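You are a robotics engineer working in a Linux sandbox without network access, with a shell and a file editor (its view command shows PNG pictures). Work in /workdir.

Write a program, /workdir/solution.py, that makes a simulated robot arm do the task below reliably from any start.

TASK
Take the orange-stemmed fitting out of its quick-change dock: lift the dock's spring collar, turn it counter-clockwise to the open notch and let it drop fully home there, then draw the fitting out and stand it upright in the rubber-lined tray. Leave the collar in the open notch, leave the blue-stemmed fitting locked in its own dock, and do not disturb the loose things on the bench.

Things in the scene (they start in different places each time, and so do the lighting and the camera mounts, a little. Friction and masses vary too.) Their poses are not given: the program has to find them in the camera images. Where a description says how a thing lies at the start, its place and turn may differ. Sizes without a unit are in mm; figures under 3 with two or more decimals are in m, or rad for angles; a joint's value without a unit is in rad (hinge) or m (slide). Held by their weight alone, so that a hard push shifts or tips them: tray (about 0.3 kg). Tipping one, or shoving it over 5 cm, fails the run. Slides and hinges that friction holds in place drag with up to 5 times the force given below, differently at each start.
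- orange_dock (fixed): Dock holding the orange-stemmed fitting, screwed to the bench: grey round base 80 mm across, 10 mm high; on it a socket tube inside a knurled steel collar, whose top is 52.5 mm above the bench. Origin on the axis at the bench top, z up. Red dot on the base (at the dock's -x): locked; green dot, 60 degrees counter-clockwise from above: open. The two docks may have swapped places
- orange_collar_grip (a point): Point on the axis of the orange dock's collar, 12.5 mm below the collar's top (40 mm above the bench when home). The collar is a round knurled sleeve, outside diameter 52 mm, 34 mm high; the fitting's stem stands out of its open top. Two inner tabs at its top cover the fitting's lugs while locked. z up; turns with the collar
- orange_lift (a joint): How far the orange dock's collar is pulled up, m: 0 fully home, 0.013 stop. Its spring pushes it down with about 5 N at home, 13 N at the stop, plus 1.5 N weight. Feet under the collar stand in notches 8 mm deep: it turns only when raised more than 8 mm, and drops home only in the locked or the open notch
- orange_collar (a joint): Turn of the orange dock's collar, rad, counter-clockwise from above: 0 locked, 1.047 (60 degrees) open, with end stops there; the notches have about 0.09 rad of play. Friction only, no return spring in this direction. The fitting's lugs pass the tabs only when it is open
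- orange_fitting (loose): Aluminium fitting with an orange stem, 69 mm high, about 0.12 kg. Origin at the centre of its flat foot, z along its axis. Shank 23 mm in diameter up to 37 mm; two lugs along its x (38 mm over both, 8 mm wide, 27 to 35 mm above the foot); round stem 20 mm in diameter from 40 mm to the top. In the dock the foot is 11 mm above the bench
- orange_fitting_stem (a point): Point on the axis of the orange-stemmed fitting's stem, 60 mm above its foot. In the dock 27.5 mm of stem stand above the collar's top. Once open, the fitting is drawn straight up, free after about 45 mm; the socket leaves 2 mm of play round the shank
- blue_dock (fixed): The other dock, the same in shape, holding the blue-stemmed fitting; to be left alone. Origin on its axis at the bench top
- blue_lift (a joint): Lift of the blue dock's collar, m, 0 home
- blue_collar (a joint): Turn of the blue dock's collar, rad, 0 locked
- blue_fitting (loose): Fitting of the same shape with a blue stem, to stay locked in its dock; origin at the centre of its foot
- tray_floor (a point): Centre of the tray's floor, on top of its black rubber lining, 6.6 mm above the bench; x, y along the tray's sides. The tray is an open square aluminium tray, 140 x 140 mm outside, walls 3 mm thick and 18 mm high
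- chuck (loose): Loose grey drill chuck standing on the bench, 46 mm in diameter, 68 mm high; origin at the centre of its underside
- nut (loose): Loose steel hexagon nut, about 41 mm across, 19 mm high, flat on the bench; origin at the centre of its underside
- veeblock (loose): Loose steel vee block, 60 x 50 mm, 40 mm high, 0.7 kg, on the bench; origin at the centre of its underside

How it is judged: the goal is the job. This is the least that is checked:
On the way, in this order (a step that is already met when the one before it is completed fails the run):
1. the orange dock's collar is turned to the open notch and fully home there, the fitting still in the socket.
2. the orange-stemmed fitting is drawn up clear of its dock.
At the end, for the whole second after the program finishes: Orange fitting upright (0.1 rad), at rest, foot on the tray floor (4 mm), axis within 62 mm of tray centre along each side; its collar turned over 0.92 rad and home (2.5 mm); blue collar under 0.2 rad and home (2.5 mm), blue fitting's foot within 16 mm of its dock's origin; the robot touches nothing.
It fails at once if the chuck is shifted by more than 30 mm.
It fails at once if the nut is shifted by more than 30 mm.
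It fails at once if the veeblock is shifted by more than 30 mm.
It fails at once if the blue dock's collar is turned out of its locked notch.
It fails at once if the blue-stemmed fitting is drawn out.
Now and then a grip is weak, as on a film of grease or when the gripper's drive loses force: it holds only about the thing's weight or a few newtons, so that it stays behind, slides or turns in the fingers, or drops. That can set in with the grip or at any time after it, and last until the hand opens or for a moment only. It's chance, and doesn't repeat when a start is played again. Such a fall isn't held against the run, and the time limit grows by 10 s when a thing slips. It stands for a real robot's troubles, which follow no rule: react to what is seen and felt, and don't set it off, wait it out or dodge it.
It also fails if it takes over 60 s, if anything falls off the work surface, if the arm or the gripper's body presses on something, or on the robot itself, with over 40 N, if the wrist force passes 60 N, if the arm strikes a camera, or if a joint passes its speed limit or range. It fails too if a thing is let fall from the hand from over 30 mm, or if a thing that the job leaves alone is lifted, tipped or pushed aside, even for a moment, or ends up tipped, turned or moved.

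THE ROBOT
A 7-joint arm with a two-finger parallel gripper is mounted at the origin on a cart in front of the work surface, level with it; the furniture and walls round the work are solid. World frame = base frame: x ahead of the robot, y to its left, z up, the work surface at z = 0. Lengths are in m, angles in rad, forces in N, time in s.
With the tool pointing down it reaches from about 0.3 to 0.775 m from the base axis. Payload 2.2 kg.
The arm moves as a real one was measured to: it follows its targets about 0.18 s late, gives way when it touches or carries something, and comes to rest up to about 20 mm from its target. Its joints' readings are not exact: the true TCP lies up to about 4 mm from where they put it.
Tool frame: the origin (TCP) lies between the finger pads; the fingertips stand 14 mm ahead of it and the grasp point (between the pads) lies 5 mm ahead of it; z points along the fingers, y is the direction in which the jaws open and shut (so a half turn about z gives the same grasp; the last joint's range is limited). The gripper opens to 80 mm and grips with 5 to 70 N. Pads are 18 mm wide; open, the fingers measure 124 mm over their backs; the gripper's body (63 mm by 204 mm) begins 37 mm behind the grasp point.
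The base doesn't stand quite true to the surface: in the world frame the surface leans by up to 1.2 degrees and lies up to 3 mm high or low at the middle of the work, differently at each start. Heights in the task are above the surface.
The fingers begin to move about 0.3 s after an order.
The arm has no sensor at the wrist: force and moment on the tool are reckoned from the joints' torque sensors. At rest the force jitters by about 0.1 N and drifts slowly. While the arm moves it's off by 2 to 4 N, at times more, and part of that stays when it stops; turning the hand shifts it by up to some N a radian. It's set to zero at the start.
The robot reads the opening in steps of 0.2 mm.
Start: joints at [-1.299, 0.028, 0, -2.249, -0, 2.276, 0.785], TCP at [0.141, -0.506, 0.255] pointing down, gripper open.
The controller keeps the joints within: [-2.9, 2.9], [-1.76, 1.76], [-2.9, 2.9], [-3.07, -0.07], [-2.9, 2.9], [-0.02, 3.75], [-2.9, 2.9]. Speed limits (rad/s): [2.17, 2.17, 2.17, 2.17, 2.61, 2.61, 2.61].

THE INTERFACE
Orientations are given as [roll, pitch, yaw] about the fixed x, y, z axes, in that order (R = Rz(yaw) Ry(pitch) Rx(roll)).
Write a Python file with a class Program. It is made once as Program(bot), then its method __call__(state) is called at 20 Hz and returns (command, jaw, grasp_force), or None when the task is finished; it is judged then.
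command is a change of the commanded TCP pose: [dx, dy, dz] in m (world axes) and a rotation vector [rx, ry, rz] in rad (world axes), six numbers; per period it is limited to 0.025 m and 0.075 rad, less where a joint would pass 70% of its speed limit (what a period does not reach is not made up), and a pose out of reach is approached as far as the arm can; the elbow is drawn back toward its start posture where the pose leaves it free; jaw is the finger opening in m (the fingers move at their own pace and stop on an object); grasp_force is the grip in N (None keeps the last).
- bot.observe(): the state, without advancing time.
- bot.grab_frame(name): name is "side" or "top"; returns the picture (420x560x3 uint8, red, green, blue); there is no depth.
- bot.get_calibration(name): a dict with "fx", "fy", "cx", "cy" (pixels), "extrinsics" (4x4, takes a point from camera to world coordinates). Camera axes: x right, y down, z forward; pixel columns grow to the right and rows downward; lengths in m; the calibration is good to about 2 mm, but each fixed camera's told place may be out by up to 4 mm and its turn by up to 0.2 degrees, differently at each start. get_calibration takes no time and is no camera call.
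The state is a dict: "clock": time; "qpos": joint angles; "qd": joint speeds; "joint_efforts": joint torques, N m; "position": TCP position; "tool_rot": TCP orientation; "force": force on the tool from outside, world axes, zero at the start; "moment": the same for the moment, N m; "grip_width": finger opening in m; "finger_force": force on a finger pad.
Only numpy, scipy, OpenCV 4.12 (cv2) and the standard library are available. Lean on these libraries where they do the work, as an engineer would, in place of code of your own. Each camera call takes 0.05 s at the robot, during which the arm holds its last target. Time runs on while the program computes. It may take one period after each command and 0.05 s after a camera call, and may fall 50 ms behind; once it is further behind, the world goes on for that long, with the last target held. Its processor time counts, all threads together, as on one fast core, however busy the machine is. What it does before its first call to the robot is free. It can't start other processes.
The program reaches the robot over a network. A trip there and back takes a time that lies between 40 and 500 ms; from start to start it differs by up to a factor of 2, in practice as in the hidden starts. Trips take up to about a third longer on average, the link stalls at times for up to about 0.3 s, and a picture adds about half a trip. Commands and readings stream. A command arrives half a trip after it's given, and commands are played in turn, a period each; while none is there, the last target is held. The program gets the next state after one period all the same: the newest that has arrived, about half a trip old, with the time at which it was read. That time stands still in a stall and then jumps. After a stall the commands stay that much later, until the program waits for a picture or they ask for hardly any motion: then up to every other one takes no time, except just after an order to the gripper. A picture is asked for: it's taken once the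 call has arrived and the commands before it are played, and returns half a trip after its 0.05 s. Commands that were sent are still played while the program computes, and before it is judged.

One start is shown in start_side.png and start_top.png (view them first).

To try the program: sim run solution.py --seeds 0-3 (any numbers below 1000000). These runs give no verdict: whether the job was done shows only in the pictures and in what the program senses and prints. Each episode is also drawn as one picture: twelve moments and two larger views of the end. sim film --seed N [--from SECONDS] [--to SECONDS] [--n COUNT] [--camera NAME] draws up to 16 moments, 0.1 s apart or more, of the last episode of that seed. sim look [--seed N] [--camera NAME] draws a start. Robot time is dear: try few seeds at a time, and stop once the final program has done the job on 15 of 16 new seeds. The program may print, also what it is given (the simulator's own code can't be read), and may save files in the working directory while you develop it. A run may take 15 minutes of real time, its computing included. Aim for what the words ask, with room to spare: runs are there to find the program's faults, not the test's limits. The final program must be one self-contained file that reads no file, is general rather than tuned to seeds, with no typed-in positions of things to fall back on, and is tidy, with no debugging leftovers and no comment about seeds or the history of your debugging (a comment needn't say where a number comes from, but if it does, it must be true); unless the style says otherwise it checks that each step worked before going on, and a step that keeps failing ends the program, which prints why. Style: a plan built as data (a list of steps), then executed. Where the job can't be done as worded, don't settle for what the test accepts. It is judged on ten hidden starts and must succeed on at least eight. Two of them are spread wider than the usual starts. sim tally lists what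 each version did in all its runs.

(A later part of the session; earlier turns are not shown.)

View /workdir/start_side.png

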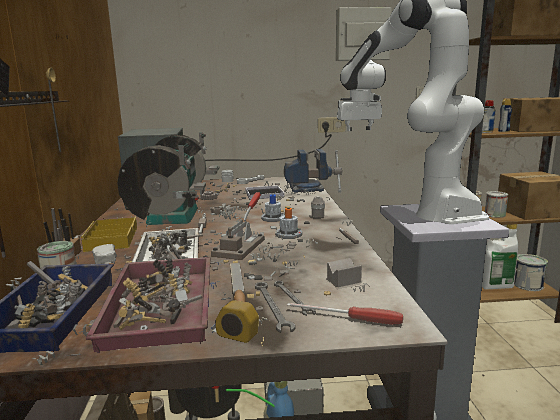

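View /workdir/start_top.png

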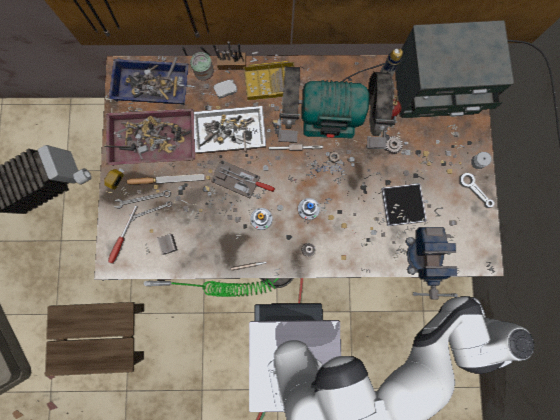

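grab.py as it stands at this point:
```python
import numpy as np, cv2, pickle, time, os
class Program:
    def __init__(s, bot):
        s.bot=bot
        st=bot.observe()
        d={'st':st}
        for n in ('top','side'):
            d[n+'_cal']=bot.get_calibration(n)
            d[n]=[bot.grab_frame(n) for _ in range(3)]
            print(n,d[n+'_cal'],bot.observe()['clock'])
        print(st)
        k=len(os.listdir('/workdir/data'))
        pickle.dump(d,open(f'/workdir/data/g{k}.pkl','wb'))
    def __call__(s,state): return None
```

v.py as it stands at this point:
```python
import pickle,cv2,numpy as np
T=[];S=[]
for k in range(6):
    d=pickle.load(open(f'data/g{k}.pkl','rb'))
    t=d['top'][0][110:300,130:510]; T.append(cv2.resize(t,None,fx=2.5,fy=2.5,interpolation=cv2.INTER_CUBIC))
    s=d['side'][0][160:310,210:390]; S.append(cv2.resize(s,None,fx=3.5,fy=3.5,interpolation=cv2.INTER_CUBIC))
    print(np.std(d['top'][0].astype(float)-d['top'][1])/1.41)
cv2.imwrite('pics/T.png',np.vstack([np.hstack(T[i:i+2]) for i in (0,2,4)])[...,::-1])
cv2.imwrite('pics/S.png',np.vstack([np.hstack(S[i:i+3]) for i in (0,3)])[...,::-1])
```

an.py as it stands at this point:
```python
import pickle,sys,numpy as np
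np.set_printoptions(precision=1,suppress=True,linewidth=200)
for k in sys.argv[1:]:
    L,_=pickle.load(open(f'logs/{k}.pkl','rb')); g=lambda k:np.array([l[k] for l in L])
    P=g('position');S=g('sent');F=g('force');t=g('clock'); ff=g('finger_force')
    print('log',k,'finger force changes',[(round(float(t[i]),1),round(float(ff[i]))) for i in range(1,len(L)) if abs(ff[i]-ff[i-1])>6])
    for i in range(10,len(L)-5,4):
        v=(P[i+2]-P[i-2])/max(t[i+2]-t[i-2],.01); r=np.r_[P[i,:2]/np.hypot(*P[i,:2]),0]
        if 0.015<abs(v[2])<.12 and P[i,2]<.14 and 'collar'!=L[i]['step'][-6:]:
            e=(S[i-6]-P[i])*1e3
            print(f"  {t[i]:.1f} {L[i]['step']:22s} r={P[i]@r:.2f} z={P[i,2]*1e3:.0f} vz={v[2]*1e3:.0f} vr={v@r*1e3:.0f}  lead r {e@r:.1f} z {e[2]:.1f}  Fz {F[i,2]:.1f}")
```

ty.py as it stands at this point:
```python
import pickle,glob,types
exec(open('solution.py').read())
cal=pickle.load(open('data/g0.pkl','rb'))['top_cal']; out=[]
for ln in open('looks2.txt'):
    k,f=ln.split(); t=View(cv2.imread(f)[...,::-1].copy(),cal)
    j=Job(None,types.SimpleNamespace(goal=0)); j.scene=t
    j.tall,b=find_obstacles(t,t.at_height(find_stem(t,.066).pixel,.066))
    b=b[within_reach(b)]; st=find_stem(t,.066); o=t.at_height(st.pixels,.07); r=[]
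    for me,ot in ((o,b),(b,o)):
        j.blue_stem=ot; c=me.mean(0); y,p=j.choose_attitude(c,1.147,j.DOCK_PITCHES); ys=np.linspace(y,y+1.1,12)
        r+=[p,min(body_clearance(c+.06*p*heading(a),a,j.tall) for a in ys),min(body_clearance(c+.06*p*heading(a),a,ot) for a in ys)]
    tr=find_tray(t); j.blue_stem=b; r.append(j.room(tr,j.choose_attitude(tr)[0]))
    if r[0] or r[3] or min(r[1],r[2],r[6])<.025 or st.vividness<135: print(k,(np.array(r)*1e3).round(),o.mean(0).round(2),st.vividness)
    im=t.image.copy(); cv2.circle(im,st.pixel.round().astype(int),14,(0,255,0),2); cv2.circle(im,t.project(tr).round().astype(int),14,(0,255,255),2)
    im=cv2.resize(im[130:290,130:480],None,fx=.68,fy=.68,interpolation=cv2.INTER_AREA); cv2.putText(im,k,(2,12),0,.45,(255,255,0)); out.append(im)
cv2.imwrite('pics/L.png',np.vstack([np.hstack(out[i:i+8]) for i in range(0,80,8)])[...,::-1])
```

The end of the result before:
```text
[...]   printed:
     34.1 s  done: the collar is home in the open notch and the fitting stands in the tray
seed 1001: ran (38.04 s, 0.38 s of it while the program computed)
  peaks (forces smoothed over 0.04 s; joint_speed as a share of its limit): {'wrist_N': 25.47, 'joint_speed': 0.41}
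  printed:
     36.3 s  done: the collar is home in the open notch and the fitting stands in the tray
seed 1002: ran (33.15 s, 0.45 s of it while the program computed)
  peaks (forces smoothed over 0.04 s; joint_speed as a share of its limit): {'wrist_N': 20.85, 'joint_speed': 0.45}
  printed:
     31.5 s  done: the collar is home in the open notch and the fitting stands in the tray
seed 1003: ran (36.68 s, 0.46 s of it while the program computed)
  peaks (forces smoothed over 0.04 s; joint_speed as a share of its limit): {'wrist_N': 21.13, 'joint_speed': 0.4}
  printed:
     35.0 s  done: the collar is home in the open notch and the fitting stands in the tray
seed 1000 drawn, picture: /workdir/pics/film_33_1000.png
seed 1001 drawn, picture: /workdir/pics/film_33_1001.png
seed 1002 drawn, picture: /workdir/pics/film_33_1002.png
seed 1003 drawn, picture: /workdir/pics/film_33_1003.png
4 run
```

```bash
cd /workdir; cat > chk.py <<'E'
import sys,glob,subprocess,cv2,numpy as np,os
rows=[]
for s in sys.argv[1:]:
    f=max(glob.glob(f'pics/film_*_{s}.png'),key=os.path.getmtime); im=cv2.imread(f)
    st=cv2.imread(subprocess.run(['sim','look','--seed',s,'--camera','top'],capture_output=True,text=True).stdout.split()[1])
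    top=cv2.resize(im[675:,:600],(560,420),interpolation=cv2.INTER_CUBIC); side=im[675:,600:]
    c=lambda a:cv2.resize(a[135:285,140:450],None,fx=2,fy=2,interpolation=cv2.INTER_CUBIC)
    d=cv2.convertScaleAbs(cv2.absdiff(cv2.blur(st,(3,3)),cv2.blur(top,(3,3))),alpha=4)
    r=np.hstack([c(top),c(d),cv2.resize(side[180:320,230:410],(386,300),interpolation=cv2.INTER_CUBIC)]); cv2.putText(r,s,(5,20),0,.7,(0,255,255),2); rows.append(r)
cv2.imwrite('pics/C.png',np.vstack(rows))
E
python3 chk.py 1000 1001 1002 1003
```

View /workdir/pics/C.png

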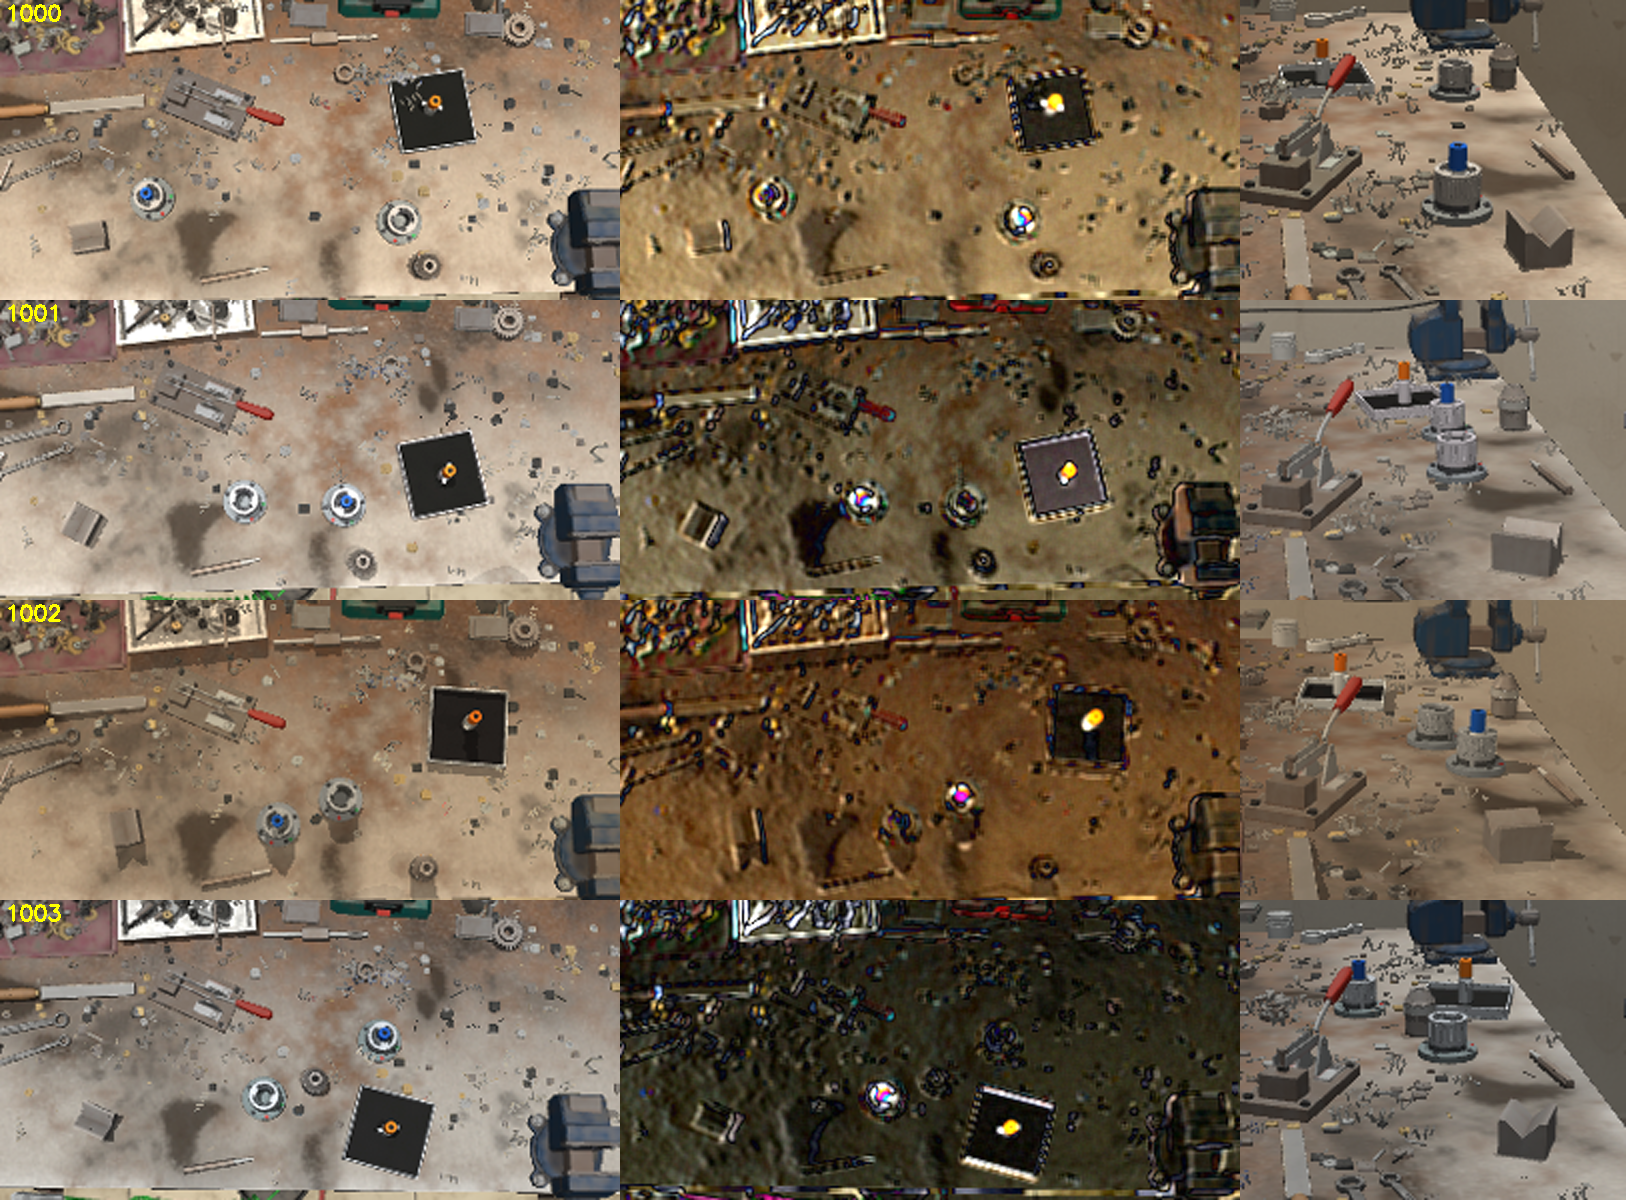

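```bash
cd /workdir; sim film --seed 1003 --n 2 --camera top; python3 -c "
import cv2,glob,os
f=max(glob.glob('pics/part_*'),key=os.path.getmtime); print(f,cv2.imread(f).shape)"; sim run solution.py --seeds 1004-1007
```

```text
picture: /workdir/pics/part_2_1003.png
pics/part_2_1003.png (450, 1200, 3)
seed 1004: ran (35.8 s, 0.43 s of it while the program computed)
  peaks (forces smoothed over 0.04 s; joint_speed as a share of its limit): {'wrist_N': 26.55, 'joint_speed': 0.4}
  printed:
     34.2 s  done: the collar is home in the open notch and the fitting stands in the tray
seed 1005: ran (36.73 s, 0.46 s of it while the program computed)
  peaks (forces smoothed over 0.04 s; joint_speed as a share of its limit): {'wrist_N': 15.03, 'joint_speed': 0.41}
  printed:
     35.0 s  done: the collar is home in the open notch and the fitting stands in the tray
seed 1006: ran (35.71 s, 0.39 s of it while the program computed)
  peaks (forces smoothed over 0.04 s; joint_speed as a share of its limit): {'wrist_N': 21.4, 'joint_speed': 0.57}
  printed:
     34.1 s  done: the collar is home in the open notch and the fitting stands in the tray
seed 1007: ran (34.39 s, 0.42 s of it while the program computed)
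  peaks (forces smoothed over 0.04 s; joint_speed as a share of its limit): {'wrist_N': 22.17, 'joint_speed': 0.4}
  printed:
     32.8 s  done: the collar is home in the open notch and the fitting stands in the tray
seed 1004 drawn, picture: /workdir/pics/film_37_1004.png
seed 1005 drawn, picture: /workdir/pics/film_37_1005.png
seed 1006 drawn, picture: /workdir/pics/film_37_1006.png
seed 1007 drawn, picture: /workdir/pics/film_37_1007.png
4 run
```

```bash
cd /workdir; cat > chk.py <<'E'
import sys,glob,subprocess,cv2,numpy as np,os
rows=[]
for s in sys.argv[1:]:
    f=max(glob.glob(f'pics/film_*_{s}.png'),key=os.path.getmtime); side=cv2.imread(f)[675:,600:]
    im=cv2.imread(subprocess.run(['sim','film','--seed',s,'--n','2','--camera','top'],capture_output=True,text=True).stdout.split()[1])
    a,b=im[:,:600],im[:,600:]
    c=lambda a:cv2.resize(a[150:300,150:480],None,fx=1.2,fy=1.2,interpolation=cv2.INTER_CUBIC)
    r=np.hstack([c(b),c(cv2.convertScaleAbs(cv2.absdiff(a,b),alpha=4)),cv2.resize(side[180:320,250:390],(180,180),interpolation=cv2.INTER_CUBIC)]); cv2.putText(r,s,(5,20),0,.7,(0,255,255),2); rows.append(r)
cv2.imwrite('pics/C.png',np.vstack([np.hstack(rows[i:i+2]) for i in range(0,len(rows),2)]))
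E
python3 chk.py $(seq 1000 1007)
```

View /workdir/pics/C.png

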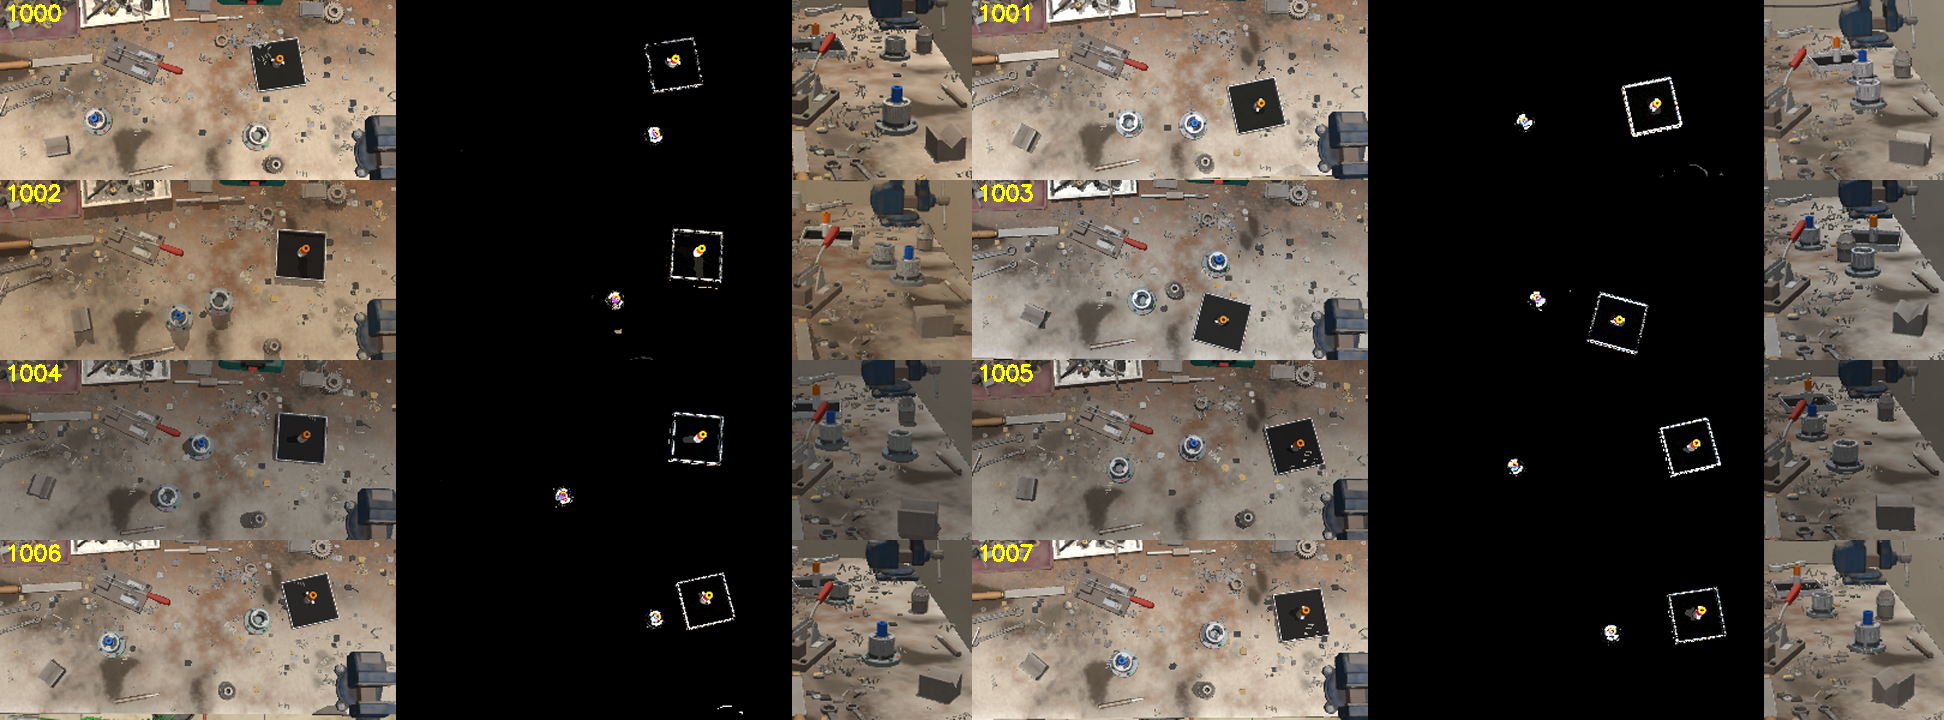

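```bash
cd /workdir; cat > tm.py <<'E'
import subprocess,cv2,numpy as np,sys
def two(s,a,b):
    im=cv2.imread(subprocess.run(['sim','film','--seed',s,'--from',str(a),'--to',str(b),'--n','2','--camera','top'],capture_output=True,text=True).stdout.split()[1]); return im[:,:600],im[:,600:]
out=[]
for a,b in ((0,.5),(.5,15),(15,38)):
    A,B=two('1001',a,b); c=lambda x:cv2.resize(x[200:275,325:400],None,fx=5,fy=5,interpolation=cv2.INTER_NEAREST)
    out.append(np.vstack([c(B),c(cv2.absdiff(A,B))]))
cv2.imwrite('pics/Z.png',np.hstack(out))
E
python3 tm.py; python3 - <<'E'
import pickle,numpy as np
np.set_printoptions(precision=1,suppress=True)
L,_=pickle.load(open('/workdir/logs/21.pkl','rb'))
for l in L[::2]:
    if 30.6<l['clock']<33: print(round(l['clock'],2),l['position']*1e3,(l['sent']-l['position'])*1e3,l['force'],round(l['grip_width']*1e3,1))
E
```

View /workdir/pics/Z.png

```text
30.61 [ 432.3 -293.7   90.8] [  8.4  -4.1 -11.2] [ 0.1 -1.2  0.5] 18.4
30.72 [ 432.3 -293.7   88.1] [  8.3  -4.1 -11.5] [-0.  -1.   0.3] 18.4
30.82 [ 432.2 -293.7   85.1] [  8.3  -4.1 -11.5] [ 0.1 -1.4 -0.4] 18.4
30.92 [ 432.2 -293.7   82. ] [  8.4  -4.2 -11.4] [-0.4 -1.6 -0.9] 18.4
31.01 [ 432.1 -293.8   79.1] [  8.4  -4.2 -11.5] [-0.7 -1.6 -0.9] 18.4
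31.12 [ 432.1 -293.8   75.8] [  8.4  -4.2 -11.2] [-1.1 -2.4 -1.6] 18.4
31.22 [ 432.1 -293.8   72.8] [  8.3  -4.2 -11.3] [-1.5 -1.4 -1.8] 18.4
31.32 [ 432.1 -293.8   69.9] [  8.3  -4.2 -11.3] [-1.2 -0.5 -2.1] 18.4
31.42 [ 432.4 -294.1   67.7] [  8.   -4.  -12.1] [-2.2 -0.2  1. ] 18.4
31.52 [ 432.8 -294.5   67.7] [  7.4  -3.5 -15.1] [-2.7  0.1  2.6] 18.4
31.62 [ 433.  -294.7   67.6] [  7.1  -3.2 -18.1] [-3.   0.2  3.9] 18.4
31.72 [ 433.4 -294.9   67.6] [  6.5  -2.9 -12.5] [-2.9  0.6  6.1] 18.4
31.81 [ 433.8 -295.1   67.6] [ 5.8 -2.4  0. ] [-3.  1.  8.] 18.4
31.92 [ 434.2 -295.4   67.5] [ 5.  -1.9  0.1] [-3.4  1.2  9.5] 18.4
32.02 [ 434.5 -295.6   67.5] [ 4.3 -1.4  0.1] [-3.4  1.6  8.3] 18.4
32.12 [ 434.7 -295.7   67.7] [ 3.5 -1.1 -0.1] [-2.6  0.9  2.5] 18.4
32.22 [ 434.8 -295.7   67.7] [ 3.  -0.8 -0.1] [-1.6  0.3  0.9] 18.8
32.32 [ 434.9 -295.4   67.6] [ 2.4 -0.7  0. ] [-1.4 -0.1 -1.4] 26.1
32.42 [ 435.  -295.1   67.5] [ 1.7 -0.8  0.1] [-1.3 -0.1 -1.3] 35.6
32.52 [ 435.1 -295.    67.5] [ 1.  -0.8  0.1] [-1.2 -0.1 -1.2] 45.6
32.62 [ 435.2 -294.9   67.5] [-1.   0.2  4.5] [-1.3 -0.2 -1.4] 54.3
32.71 [ 435.2 -294.9   67.5] [-3.4  1.7 19.4] [-1.3 -0.2 -1.4] 55.8
32.82 [ 435.1 -295.    67.4] [-4.9  2.6 41. ] [-1.1 -0.2 -1.2] 56.1
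32.91 [ 435.  -295.1   67.4] [-5.2  3.1 66.8] [-1.  -0.1 -1.2] 56.1
```

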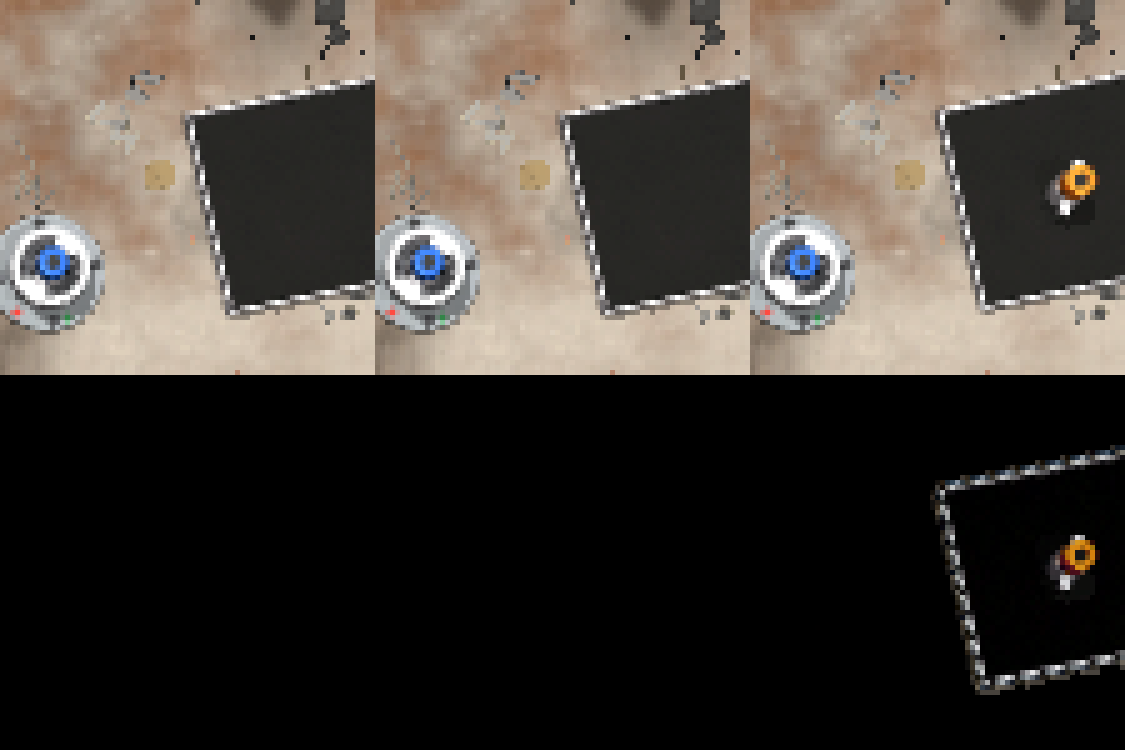

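```bash
cd /workdir; sim run solution.py --seeds 1008-1011 | grep -v drawn; sim run solution.py --seeds 1012-1015 | grep -v drawn; python3 chk.py $(seq 1008 1015)
```

View /workdir/pics/C.png

```text
seed 1008: stopped at 17.64 s: the arm or the gripper's body pressed on something with over 40 N (gripper body/arm wrist3 on bench_grinder_c6) (17.64 s, 0.46 s of it while the program computed)
  peaks (forces smoothed over 0.04 s; joint_speed as a share of its limit): {'wrist_N': 41.78, 'joint_speed': 0.43}
  printed:
     15.2 s  'grip collar' failed: the fingers do not get to their place; going on with 'feel collar again'
seed 1009: ran (40.7 s, 0.42 s of it while the program computed)
  peaks (forces smoothed over 0.04 s; joint_speed as a share of its limit): {'wrist_N': 19.75, 'joint_speed': 0.41}
  printed:
     23.1 s  'draw fitting' failed: the grip has gone weak; going on with 'lower fitting to regrip'
     39.0 s  done: the collar is home in the open notch and the fitting stands in the tray
seed 1010: stopped at 15.29 s: the arm or the gripper's body pressed on something with over 40 N (gripper body/arm wrist3 on bench_grinder_c6) (15.29 s, 0.42 s of it while the program computed)
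  peaks (forces smoothed over 0.04 s; joint_speed as a share of its limit): {'wrist_N': 31.69, 'joint_speed': 0.42}
  printed:
     13.8 s  'grip collar' failed: the fingers do not get to their place; going on with 'feel collar again'
seed 1011: ran (37.92 s, 0.43 s of it while the program computed)
  peaks (forces smoothed over 0.04 s; joint_speed as a share of its limit): {'wrist_N': 21.18, 'joint_speed': 0.41}
  printed:
     36.3 s  done: the collar is home in the open notch and the fitting stands in the tray
4 run
seed 1012: ran (35.42 s, 0.43 s of it while the program computed)
  peaks (forces smoothed over 0.04 s; joint_speed as a share of its limit): {'wrist_N': 21.57, 'joint_speed': 0.41}
  printed:
     33.8 s  done: the collar is home in the open notch and the fitting stands in the tray
seed 1013: ran (36.08 s, 0.58 s of it while the program computed)
  peaks (forces smoothed over 0.04 s; joint_speed as a share of its limit): {'wrist_N': 23.5, 'joint_speed': 0.41}
  printed:
     34.5 s  done: the collar is home in the open notch and the fitting stands in the tray
seed 1014: ran (35.91 s, 0.45 s of it while the program computed)
  peaks (forces smoothed over 0.04 s; joint_speed as a share of its limit): {'wrist_N': 22.27, 'joint_speed': 0.41}
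  printed:
     34.4 s  done: the collar is home in the open notch and the fitting stands in the tray
seed 1015: ran (36.69 s, 0.48 s of it while the program computed)
  peaks (forces smoothed over 0.04 s; joint_speed as a share of its limit): {'wrist_N': 24.33, 'joint_speed': 0.4}
  printed:
     35.1 s  done: the collar is home in the open notch and the fitting stands in the tray
4 run
```

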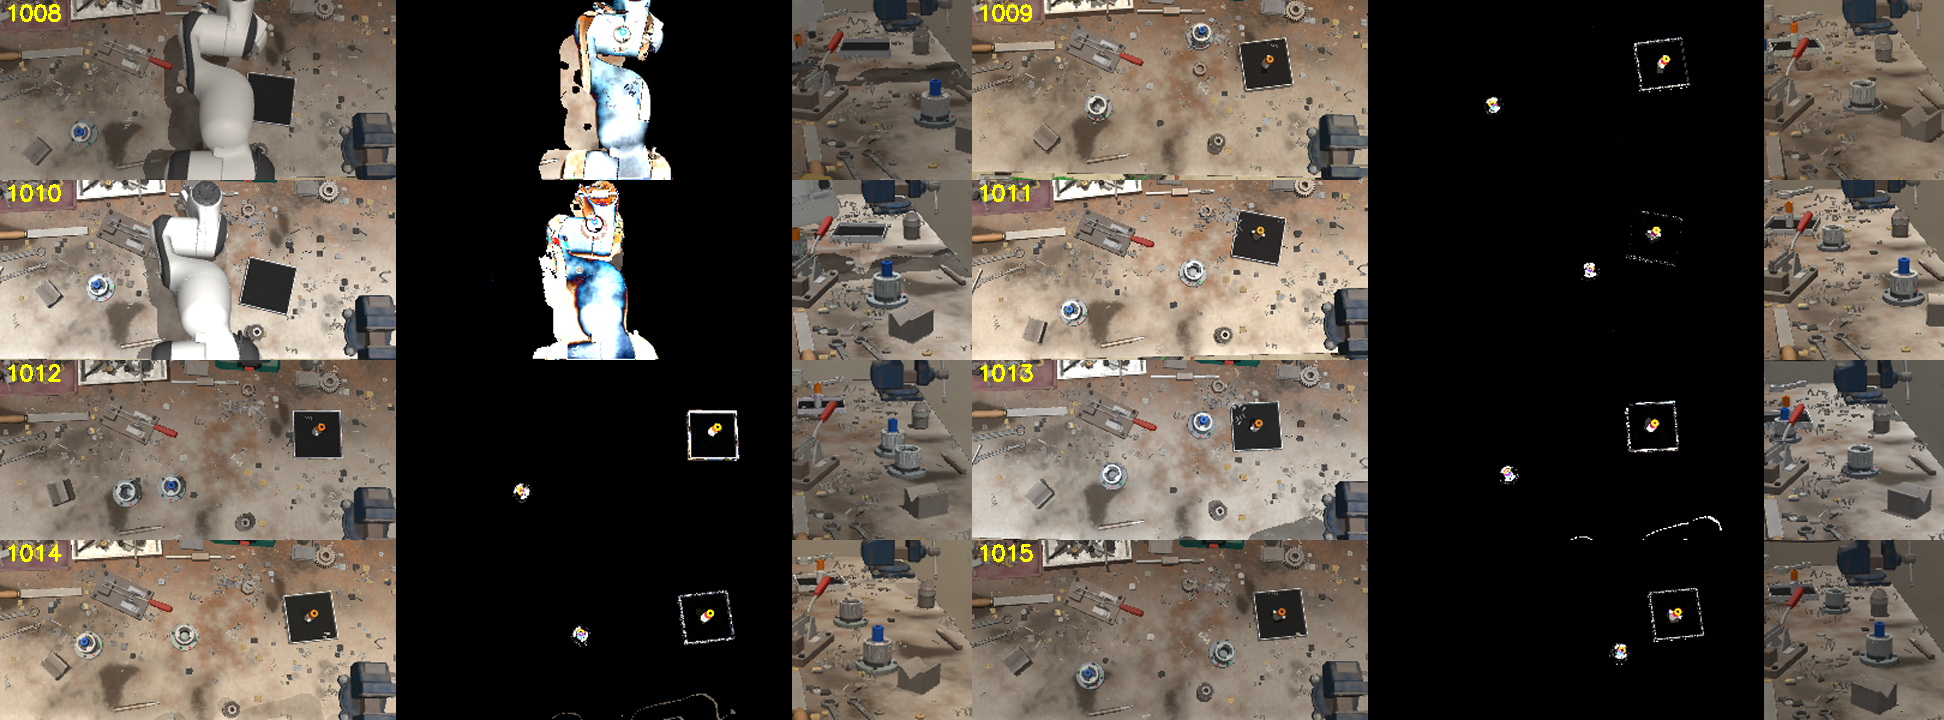

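```bash
cd /workdir; rm -f data/g[6-9].pkl; sed -i "s#k=len(os.listdir('/workdir/data'))#k=int(d['top_cal']['extrinsics'][0,3]*1e5)#; s#data/g{k}#data/h{k}#; /print(/d" grab.py; sim run grab.py --seeds 1008 >/dev/null; sim run grab.py --seeds 1010 >/dev/null; cat > tg.py <<'E'
import pickle,glob,types,os
exec(open('solution.py').read())
out=[]
for f in sorted(glob.glob('data/h*.pkl'),key=os.path.getmtime):
    d=pickle.load(open(f,'rb')); t=View(d['top'][0],d['top_cal']); s=View(d['side'][0],d['side_cal'])
    j=Job(None,types.SimpleNamespace(goal=0)); j.scene=t; c=find_dock(t,s); j.tall,j.blue_stem=find_obstacles(t,c)
    y,p=j.choose_attitude(c,1.147,j.DOCK_PITCHES); print(c,y,p,[round(j.room(c,a),3) for a in np.linspace(y,y+1.05,5)], 'nearest',j.tall[np.argmin(np.linalg.norm(j.tall[:,:2]-c[:2],axis=1))])
    im=t.image.copy()
    for q in t.project(j.tall): im[int(round(q[1])),int(round(q[0]))]=(255,0,255)
    A=cv2.resize(t.image[60:220,250:410],None,fx=4,fy=4,interpolation=cv2.INTER_CUBIC); B=cv2.resize(im[60:220,250:410],None,fx=4,fy=4,interpolation=cv2.INTER_NEAREST)
    for a in (y,y+1.05):
        P=np.array([np.r_[c[:2],.11]+u*.0315*heading(a)+v*.102*heading(a+np.pi/2) for u,v in((1,1),(1,-1),(-1,-1),(-1,1))]); cv2.polylines(B,[((t.project(P)-(250,60))*4).astype(np.int32)],True,(0,255,0))
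    out.append(np.hstack([A,B,cv2.resize(s.image[110:270,130:290],None,fx=4,fy=4,interpolation=cv2.INTER_CUBIC)]))
cv2.imwrite('pics/Z.png',np.vstack(out)[...,::-1])
E
python3 tg.py; sim film --seed 1008 --from 7 --to 17.6 --n 8 --camera side
```

View /workdir/pics/Z.png

```text
[ 0.70181059 -0.08725752  0.05563157] -0.7844636912858223 -0.15 [np.float64(0.007), np.float64(0.03), np.float64(0.048), np.float64(0.052), np.float64(0.026)] nearest [ 0.79023033 -0.09100389  0.11      ]
[0.67601377 0.00388388 0.05256044] -1.2658864983042184 0.0 [np.float64(0.054), np.float64(0.064), np.float64(0.068), np.float64(0.064), np.float64(0.047)] nearest [0.6039059  0.07280212 0.11      ]
picture: /workdir/pics/part_22_1008.png
```

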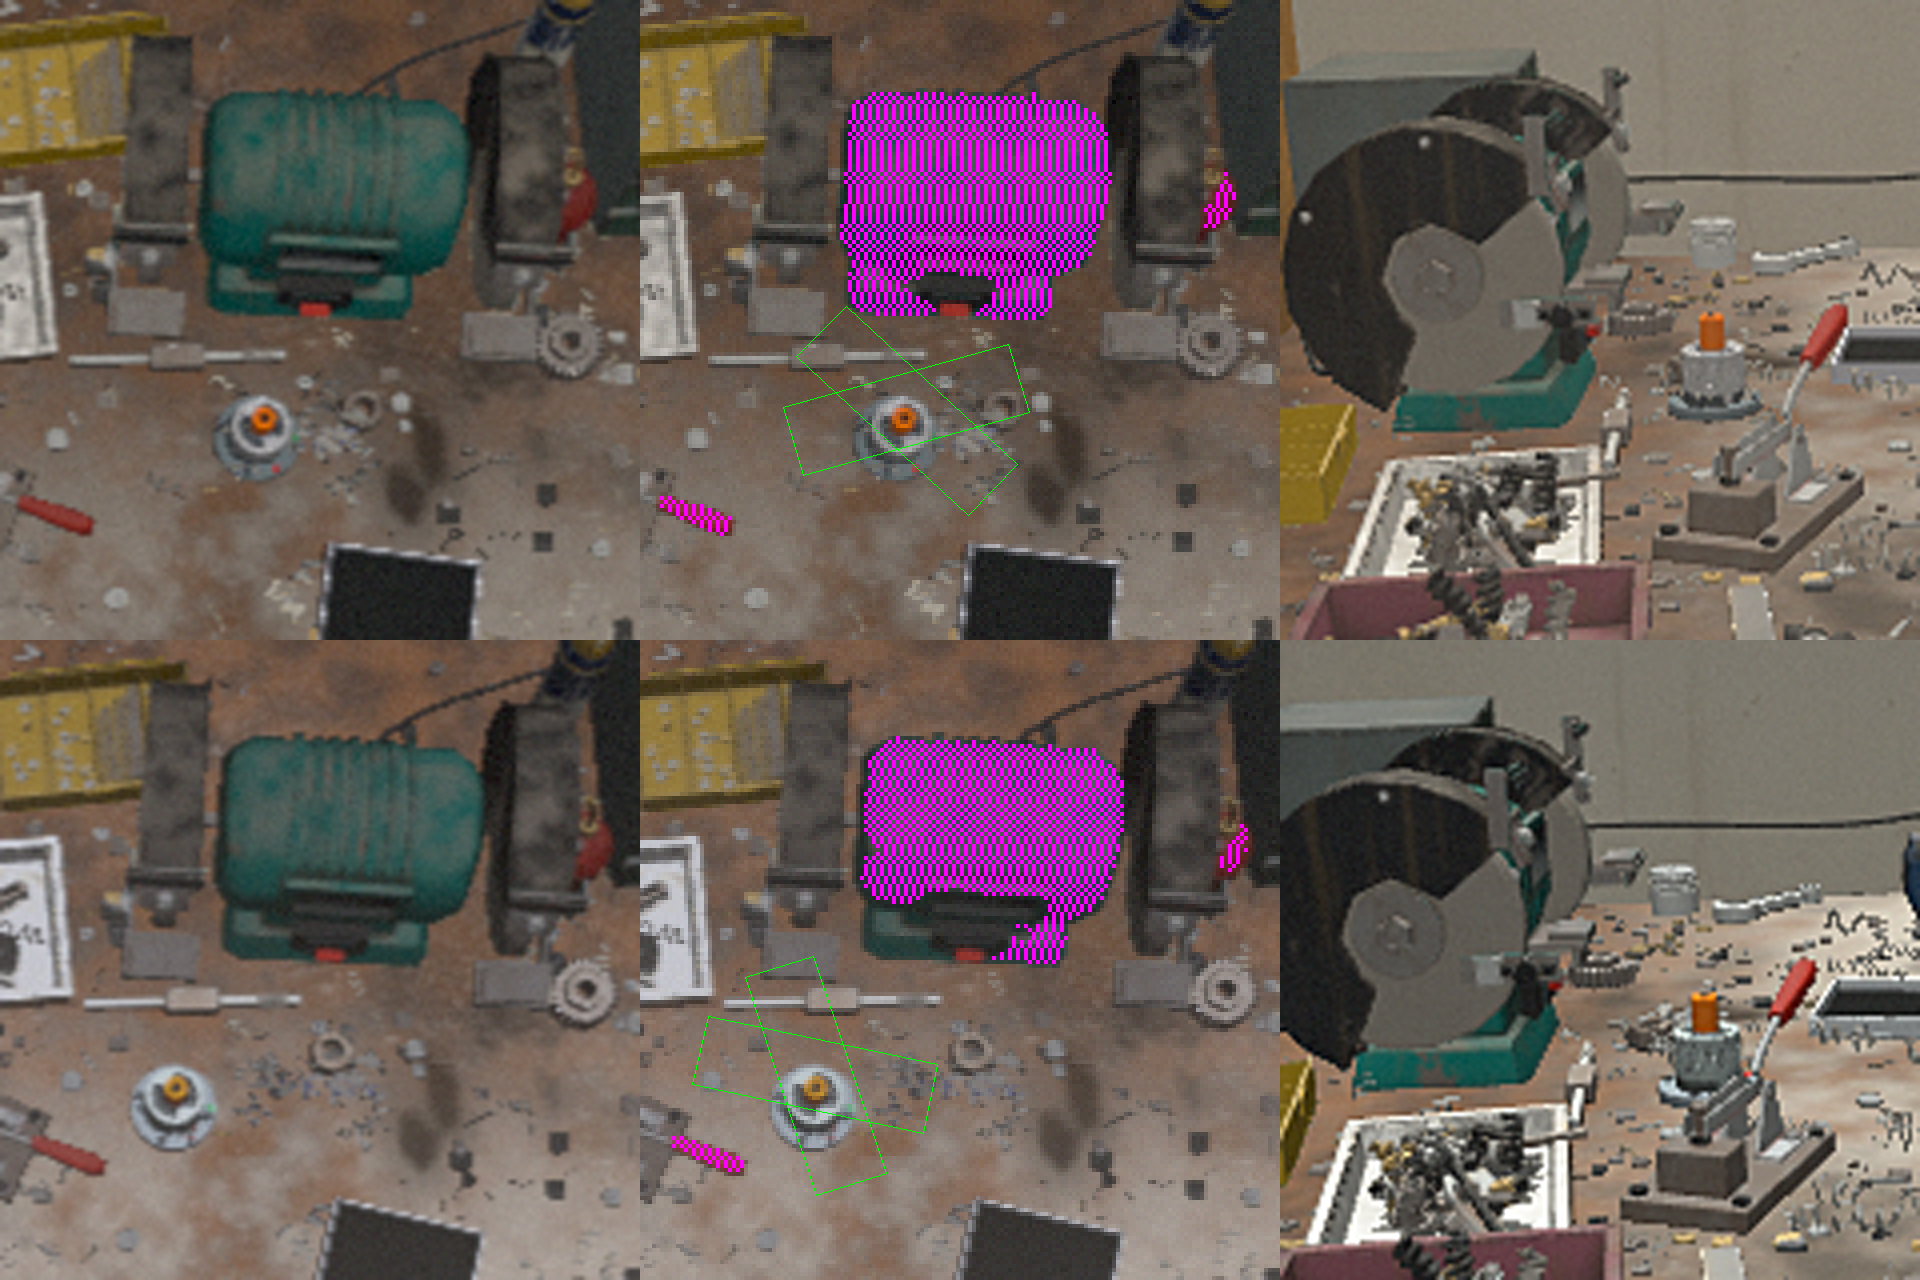

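```bash
cd /workdir; cat > tg2.py <<'E'
import pickle,glob,types,os
exec(open('solution.py').read())
np.set_printoptions(precision=3,suppress=True)
fs=sorted(glob.glob('data/h*.pkl'),key=os.path.getmtime)
d=pickle.load(open(fs[0],'rb')); t=View(d['top'][0],d['top_cal']); s=View(d['side'][0],d['side_cal'])
T=lambda u,v:(250+u/4-.5,60+v/4-.5); S=lambda u,v:(130+(u-1280)/4-.5,110+v/4-.5)
print('left rest front', triangulate([(t,T(110,333)),(s,S(1588,312))]),'right rest front',triangulate([(t,T(470,358)),(s,S(1682,207))]))
for z in (.1,): print([t.at_height(T(*p),z) for p in ((108,333),(183,336),(112,288),(463,358),(538,360),(465,315))])
TEAL=Paint(88,14,18)
D=[pickle.load(open(f,'rb')) for f in fs+[f'data/g{k}.pkl' for k in range(6)]]
V=[View(d['top'][0],d['top_cal']) for d in D]+[View(*pickle.load(open(f'logs/{k}.pkl','rb'))[1][0][1:]) for k in (6,7,8,9,10,12,13,14,16,18,20)]
for v in V:
    bs=sorted(v.blobs(v.painted(TEAL)),key=lambda b:-b.area); P=v.at_height(bs[0].pixels,.11)
    print([b.area for b in bs[:3]],P.mean(0),np.percentile(P[:,0],[1,99]),np.percentile(P[:,1],[1,99]))
import collections
A=[]
for ln in open('looks2.txt'):
    v=View(cv2.imread(ln.split()[1])[...,::-1].copy(),D[0]['top_cal']); bs=sorted(v.blobs(v.painted(TEAL)),key=lambda b:-b.area); P=v.at_height(bs[0].pixels,.11)
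    A.append([bs[0].area,bs[1].area if len(bs)>1 else 0,*[np.ptp(np.percentile(P[:,i],[1,99])) for i in (0,1)]])
print(np.percentile(A,[0,5,50,100],axis=0))
# bird's-eye and side-on sweeps for checking heights
v=V[0]; g=grid(np.array([.62,0,.1]),0,np.arange(.35,-.3,-.001),np.arange(.55,-.55,-.001)); im=v.sample(v.image,g).copy()
for x in np.arange(.4,.95,.05): cv2.line(im,(0,int((.97-x)*1e3)),(1100,int((.97-x)*1e3)),(255,255,0)); cv2.putText(im,f'{x:.2f}',(0,int((.97-x)*1e3)),0,.4,(255,255,0))
for y in np.arange(-.5,.55,.1): cv2.line(im,(int((.55-y)*1e3),0),(int((.55-y)*1e3),650),(255,255,0)); cv2.putText(im,f'{y:.1f}',(int((.55-y)*1e3),640),0,.4,(255,255,0))
cv2.imwrite('pics/Z.png',im[...,::-1])
print('clamp pillar',triangulate([(t,(232,178)),(s,S(1800,425))]))
E
python3 tg2.py
```

View /workdir/pics/Z.png

```text
left rest front [0.777 0.049 0.124] right rest front [ 0.73  -0.256  0.148]
[array([0.778, 0.051, 0.1  ]), array([ 0.775, -0.015,  0.1  ]), array([0.82 , 0.047, 0.1  ]), array([ 0.751, -0.26 ,  0.1  ]), array([ 0.748, -0.326,  0.1  ]), array([ 0.79 , -0.264,  0.1  ])]
[2905] [ 0.903 -0.149  0.11 ] [0.79  0.992] [-0.265 -0.039]
[2279, 105, 76] [ 0.913 -0.155  0.11 ] [0.835 0.985] [-0.265 -0.045]
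[2832] [ 0.903 -0.146  0.11 ] [0.788 0.991] [-0.262 -0.037]
[2989] [ 0.901 -0.148  0.11 ] [0.789 0.988] [-0.266 -0.04 ]
[2820, 5, 5] [ 0.898 -0.141  0.11 ] [0.784 0.983] [-0.257 -0.032]
[2866, 16, 7] [ 0.899 -0.151  0.11 ] [0.785 0.988] [-0.267 -0.042]
[2952, 9] [ 0.892 -0.146  0.11 ] [0.782 0.98 ] [-0.262 -0.038]
[2777, 31, 8] [ 0.894 -0.148  0.11 ] [0.782 0.982] [-0.263 -0.041]
[2891, 6] [ 0.903 -0.148  0.11 ] [0.79 0.99] [-0.264 -0.038]
[2405, 109] [ 0.914 -0.154  0.11 ] [0.791 0.989] [-0.262 -0.042]
[2893, 14, 6] [ 0.894 -0.146  0.11 ] [0.78  0.982] [-0.263 -0.037]
[2836] [ 0.898 -0.145  0.11 ] [0.786 0.985] [-0.261 -0.036]
[2075, 112, 38] [ 0.905 -0.156  0.11 ] [0.787 0.983] [-0.264 -0.041]
[2807] [ 0.901 -0.145  0.11 ] [0.787 0.99 ] [-0.262 -0.036]
[2925, 225, 208] [ 0.898 -0.156  0.11 ] [0.785 0.989] [-0.275 -0.046]
[2940, 6] [ 0.892 -0.146  0.11 ] [0.782 0.98 ] [-0.262 -0.037]
[2842, 8] [ 0.898 -0.138  0.11 ] [0.785 0.985] [-0.253 -0.029]
[2535, 102] [ 0.907 -0.155  0.11 ] [0.787 0.985] [-0.263 -0.042]
[2885, 16] [ 0.893 -0.148  0.11 ] [0.78  0.981] [-0.266 -0.04 ]
[[1943.       0.       0.153    0.218]
 [2377.75     0.       0.198    0.22 ]
 [2841.5      7.       0.202    0.225]
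 [3025.     244.       0.207    0.23 ]]
clamp pillar [0.643 0.21  0.083]
```

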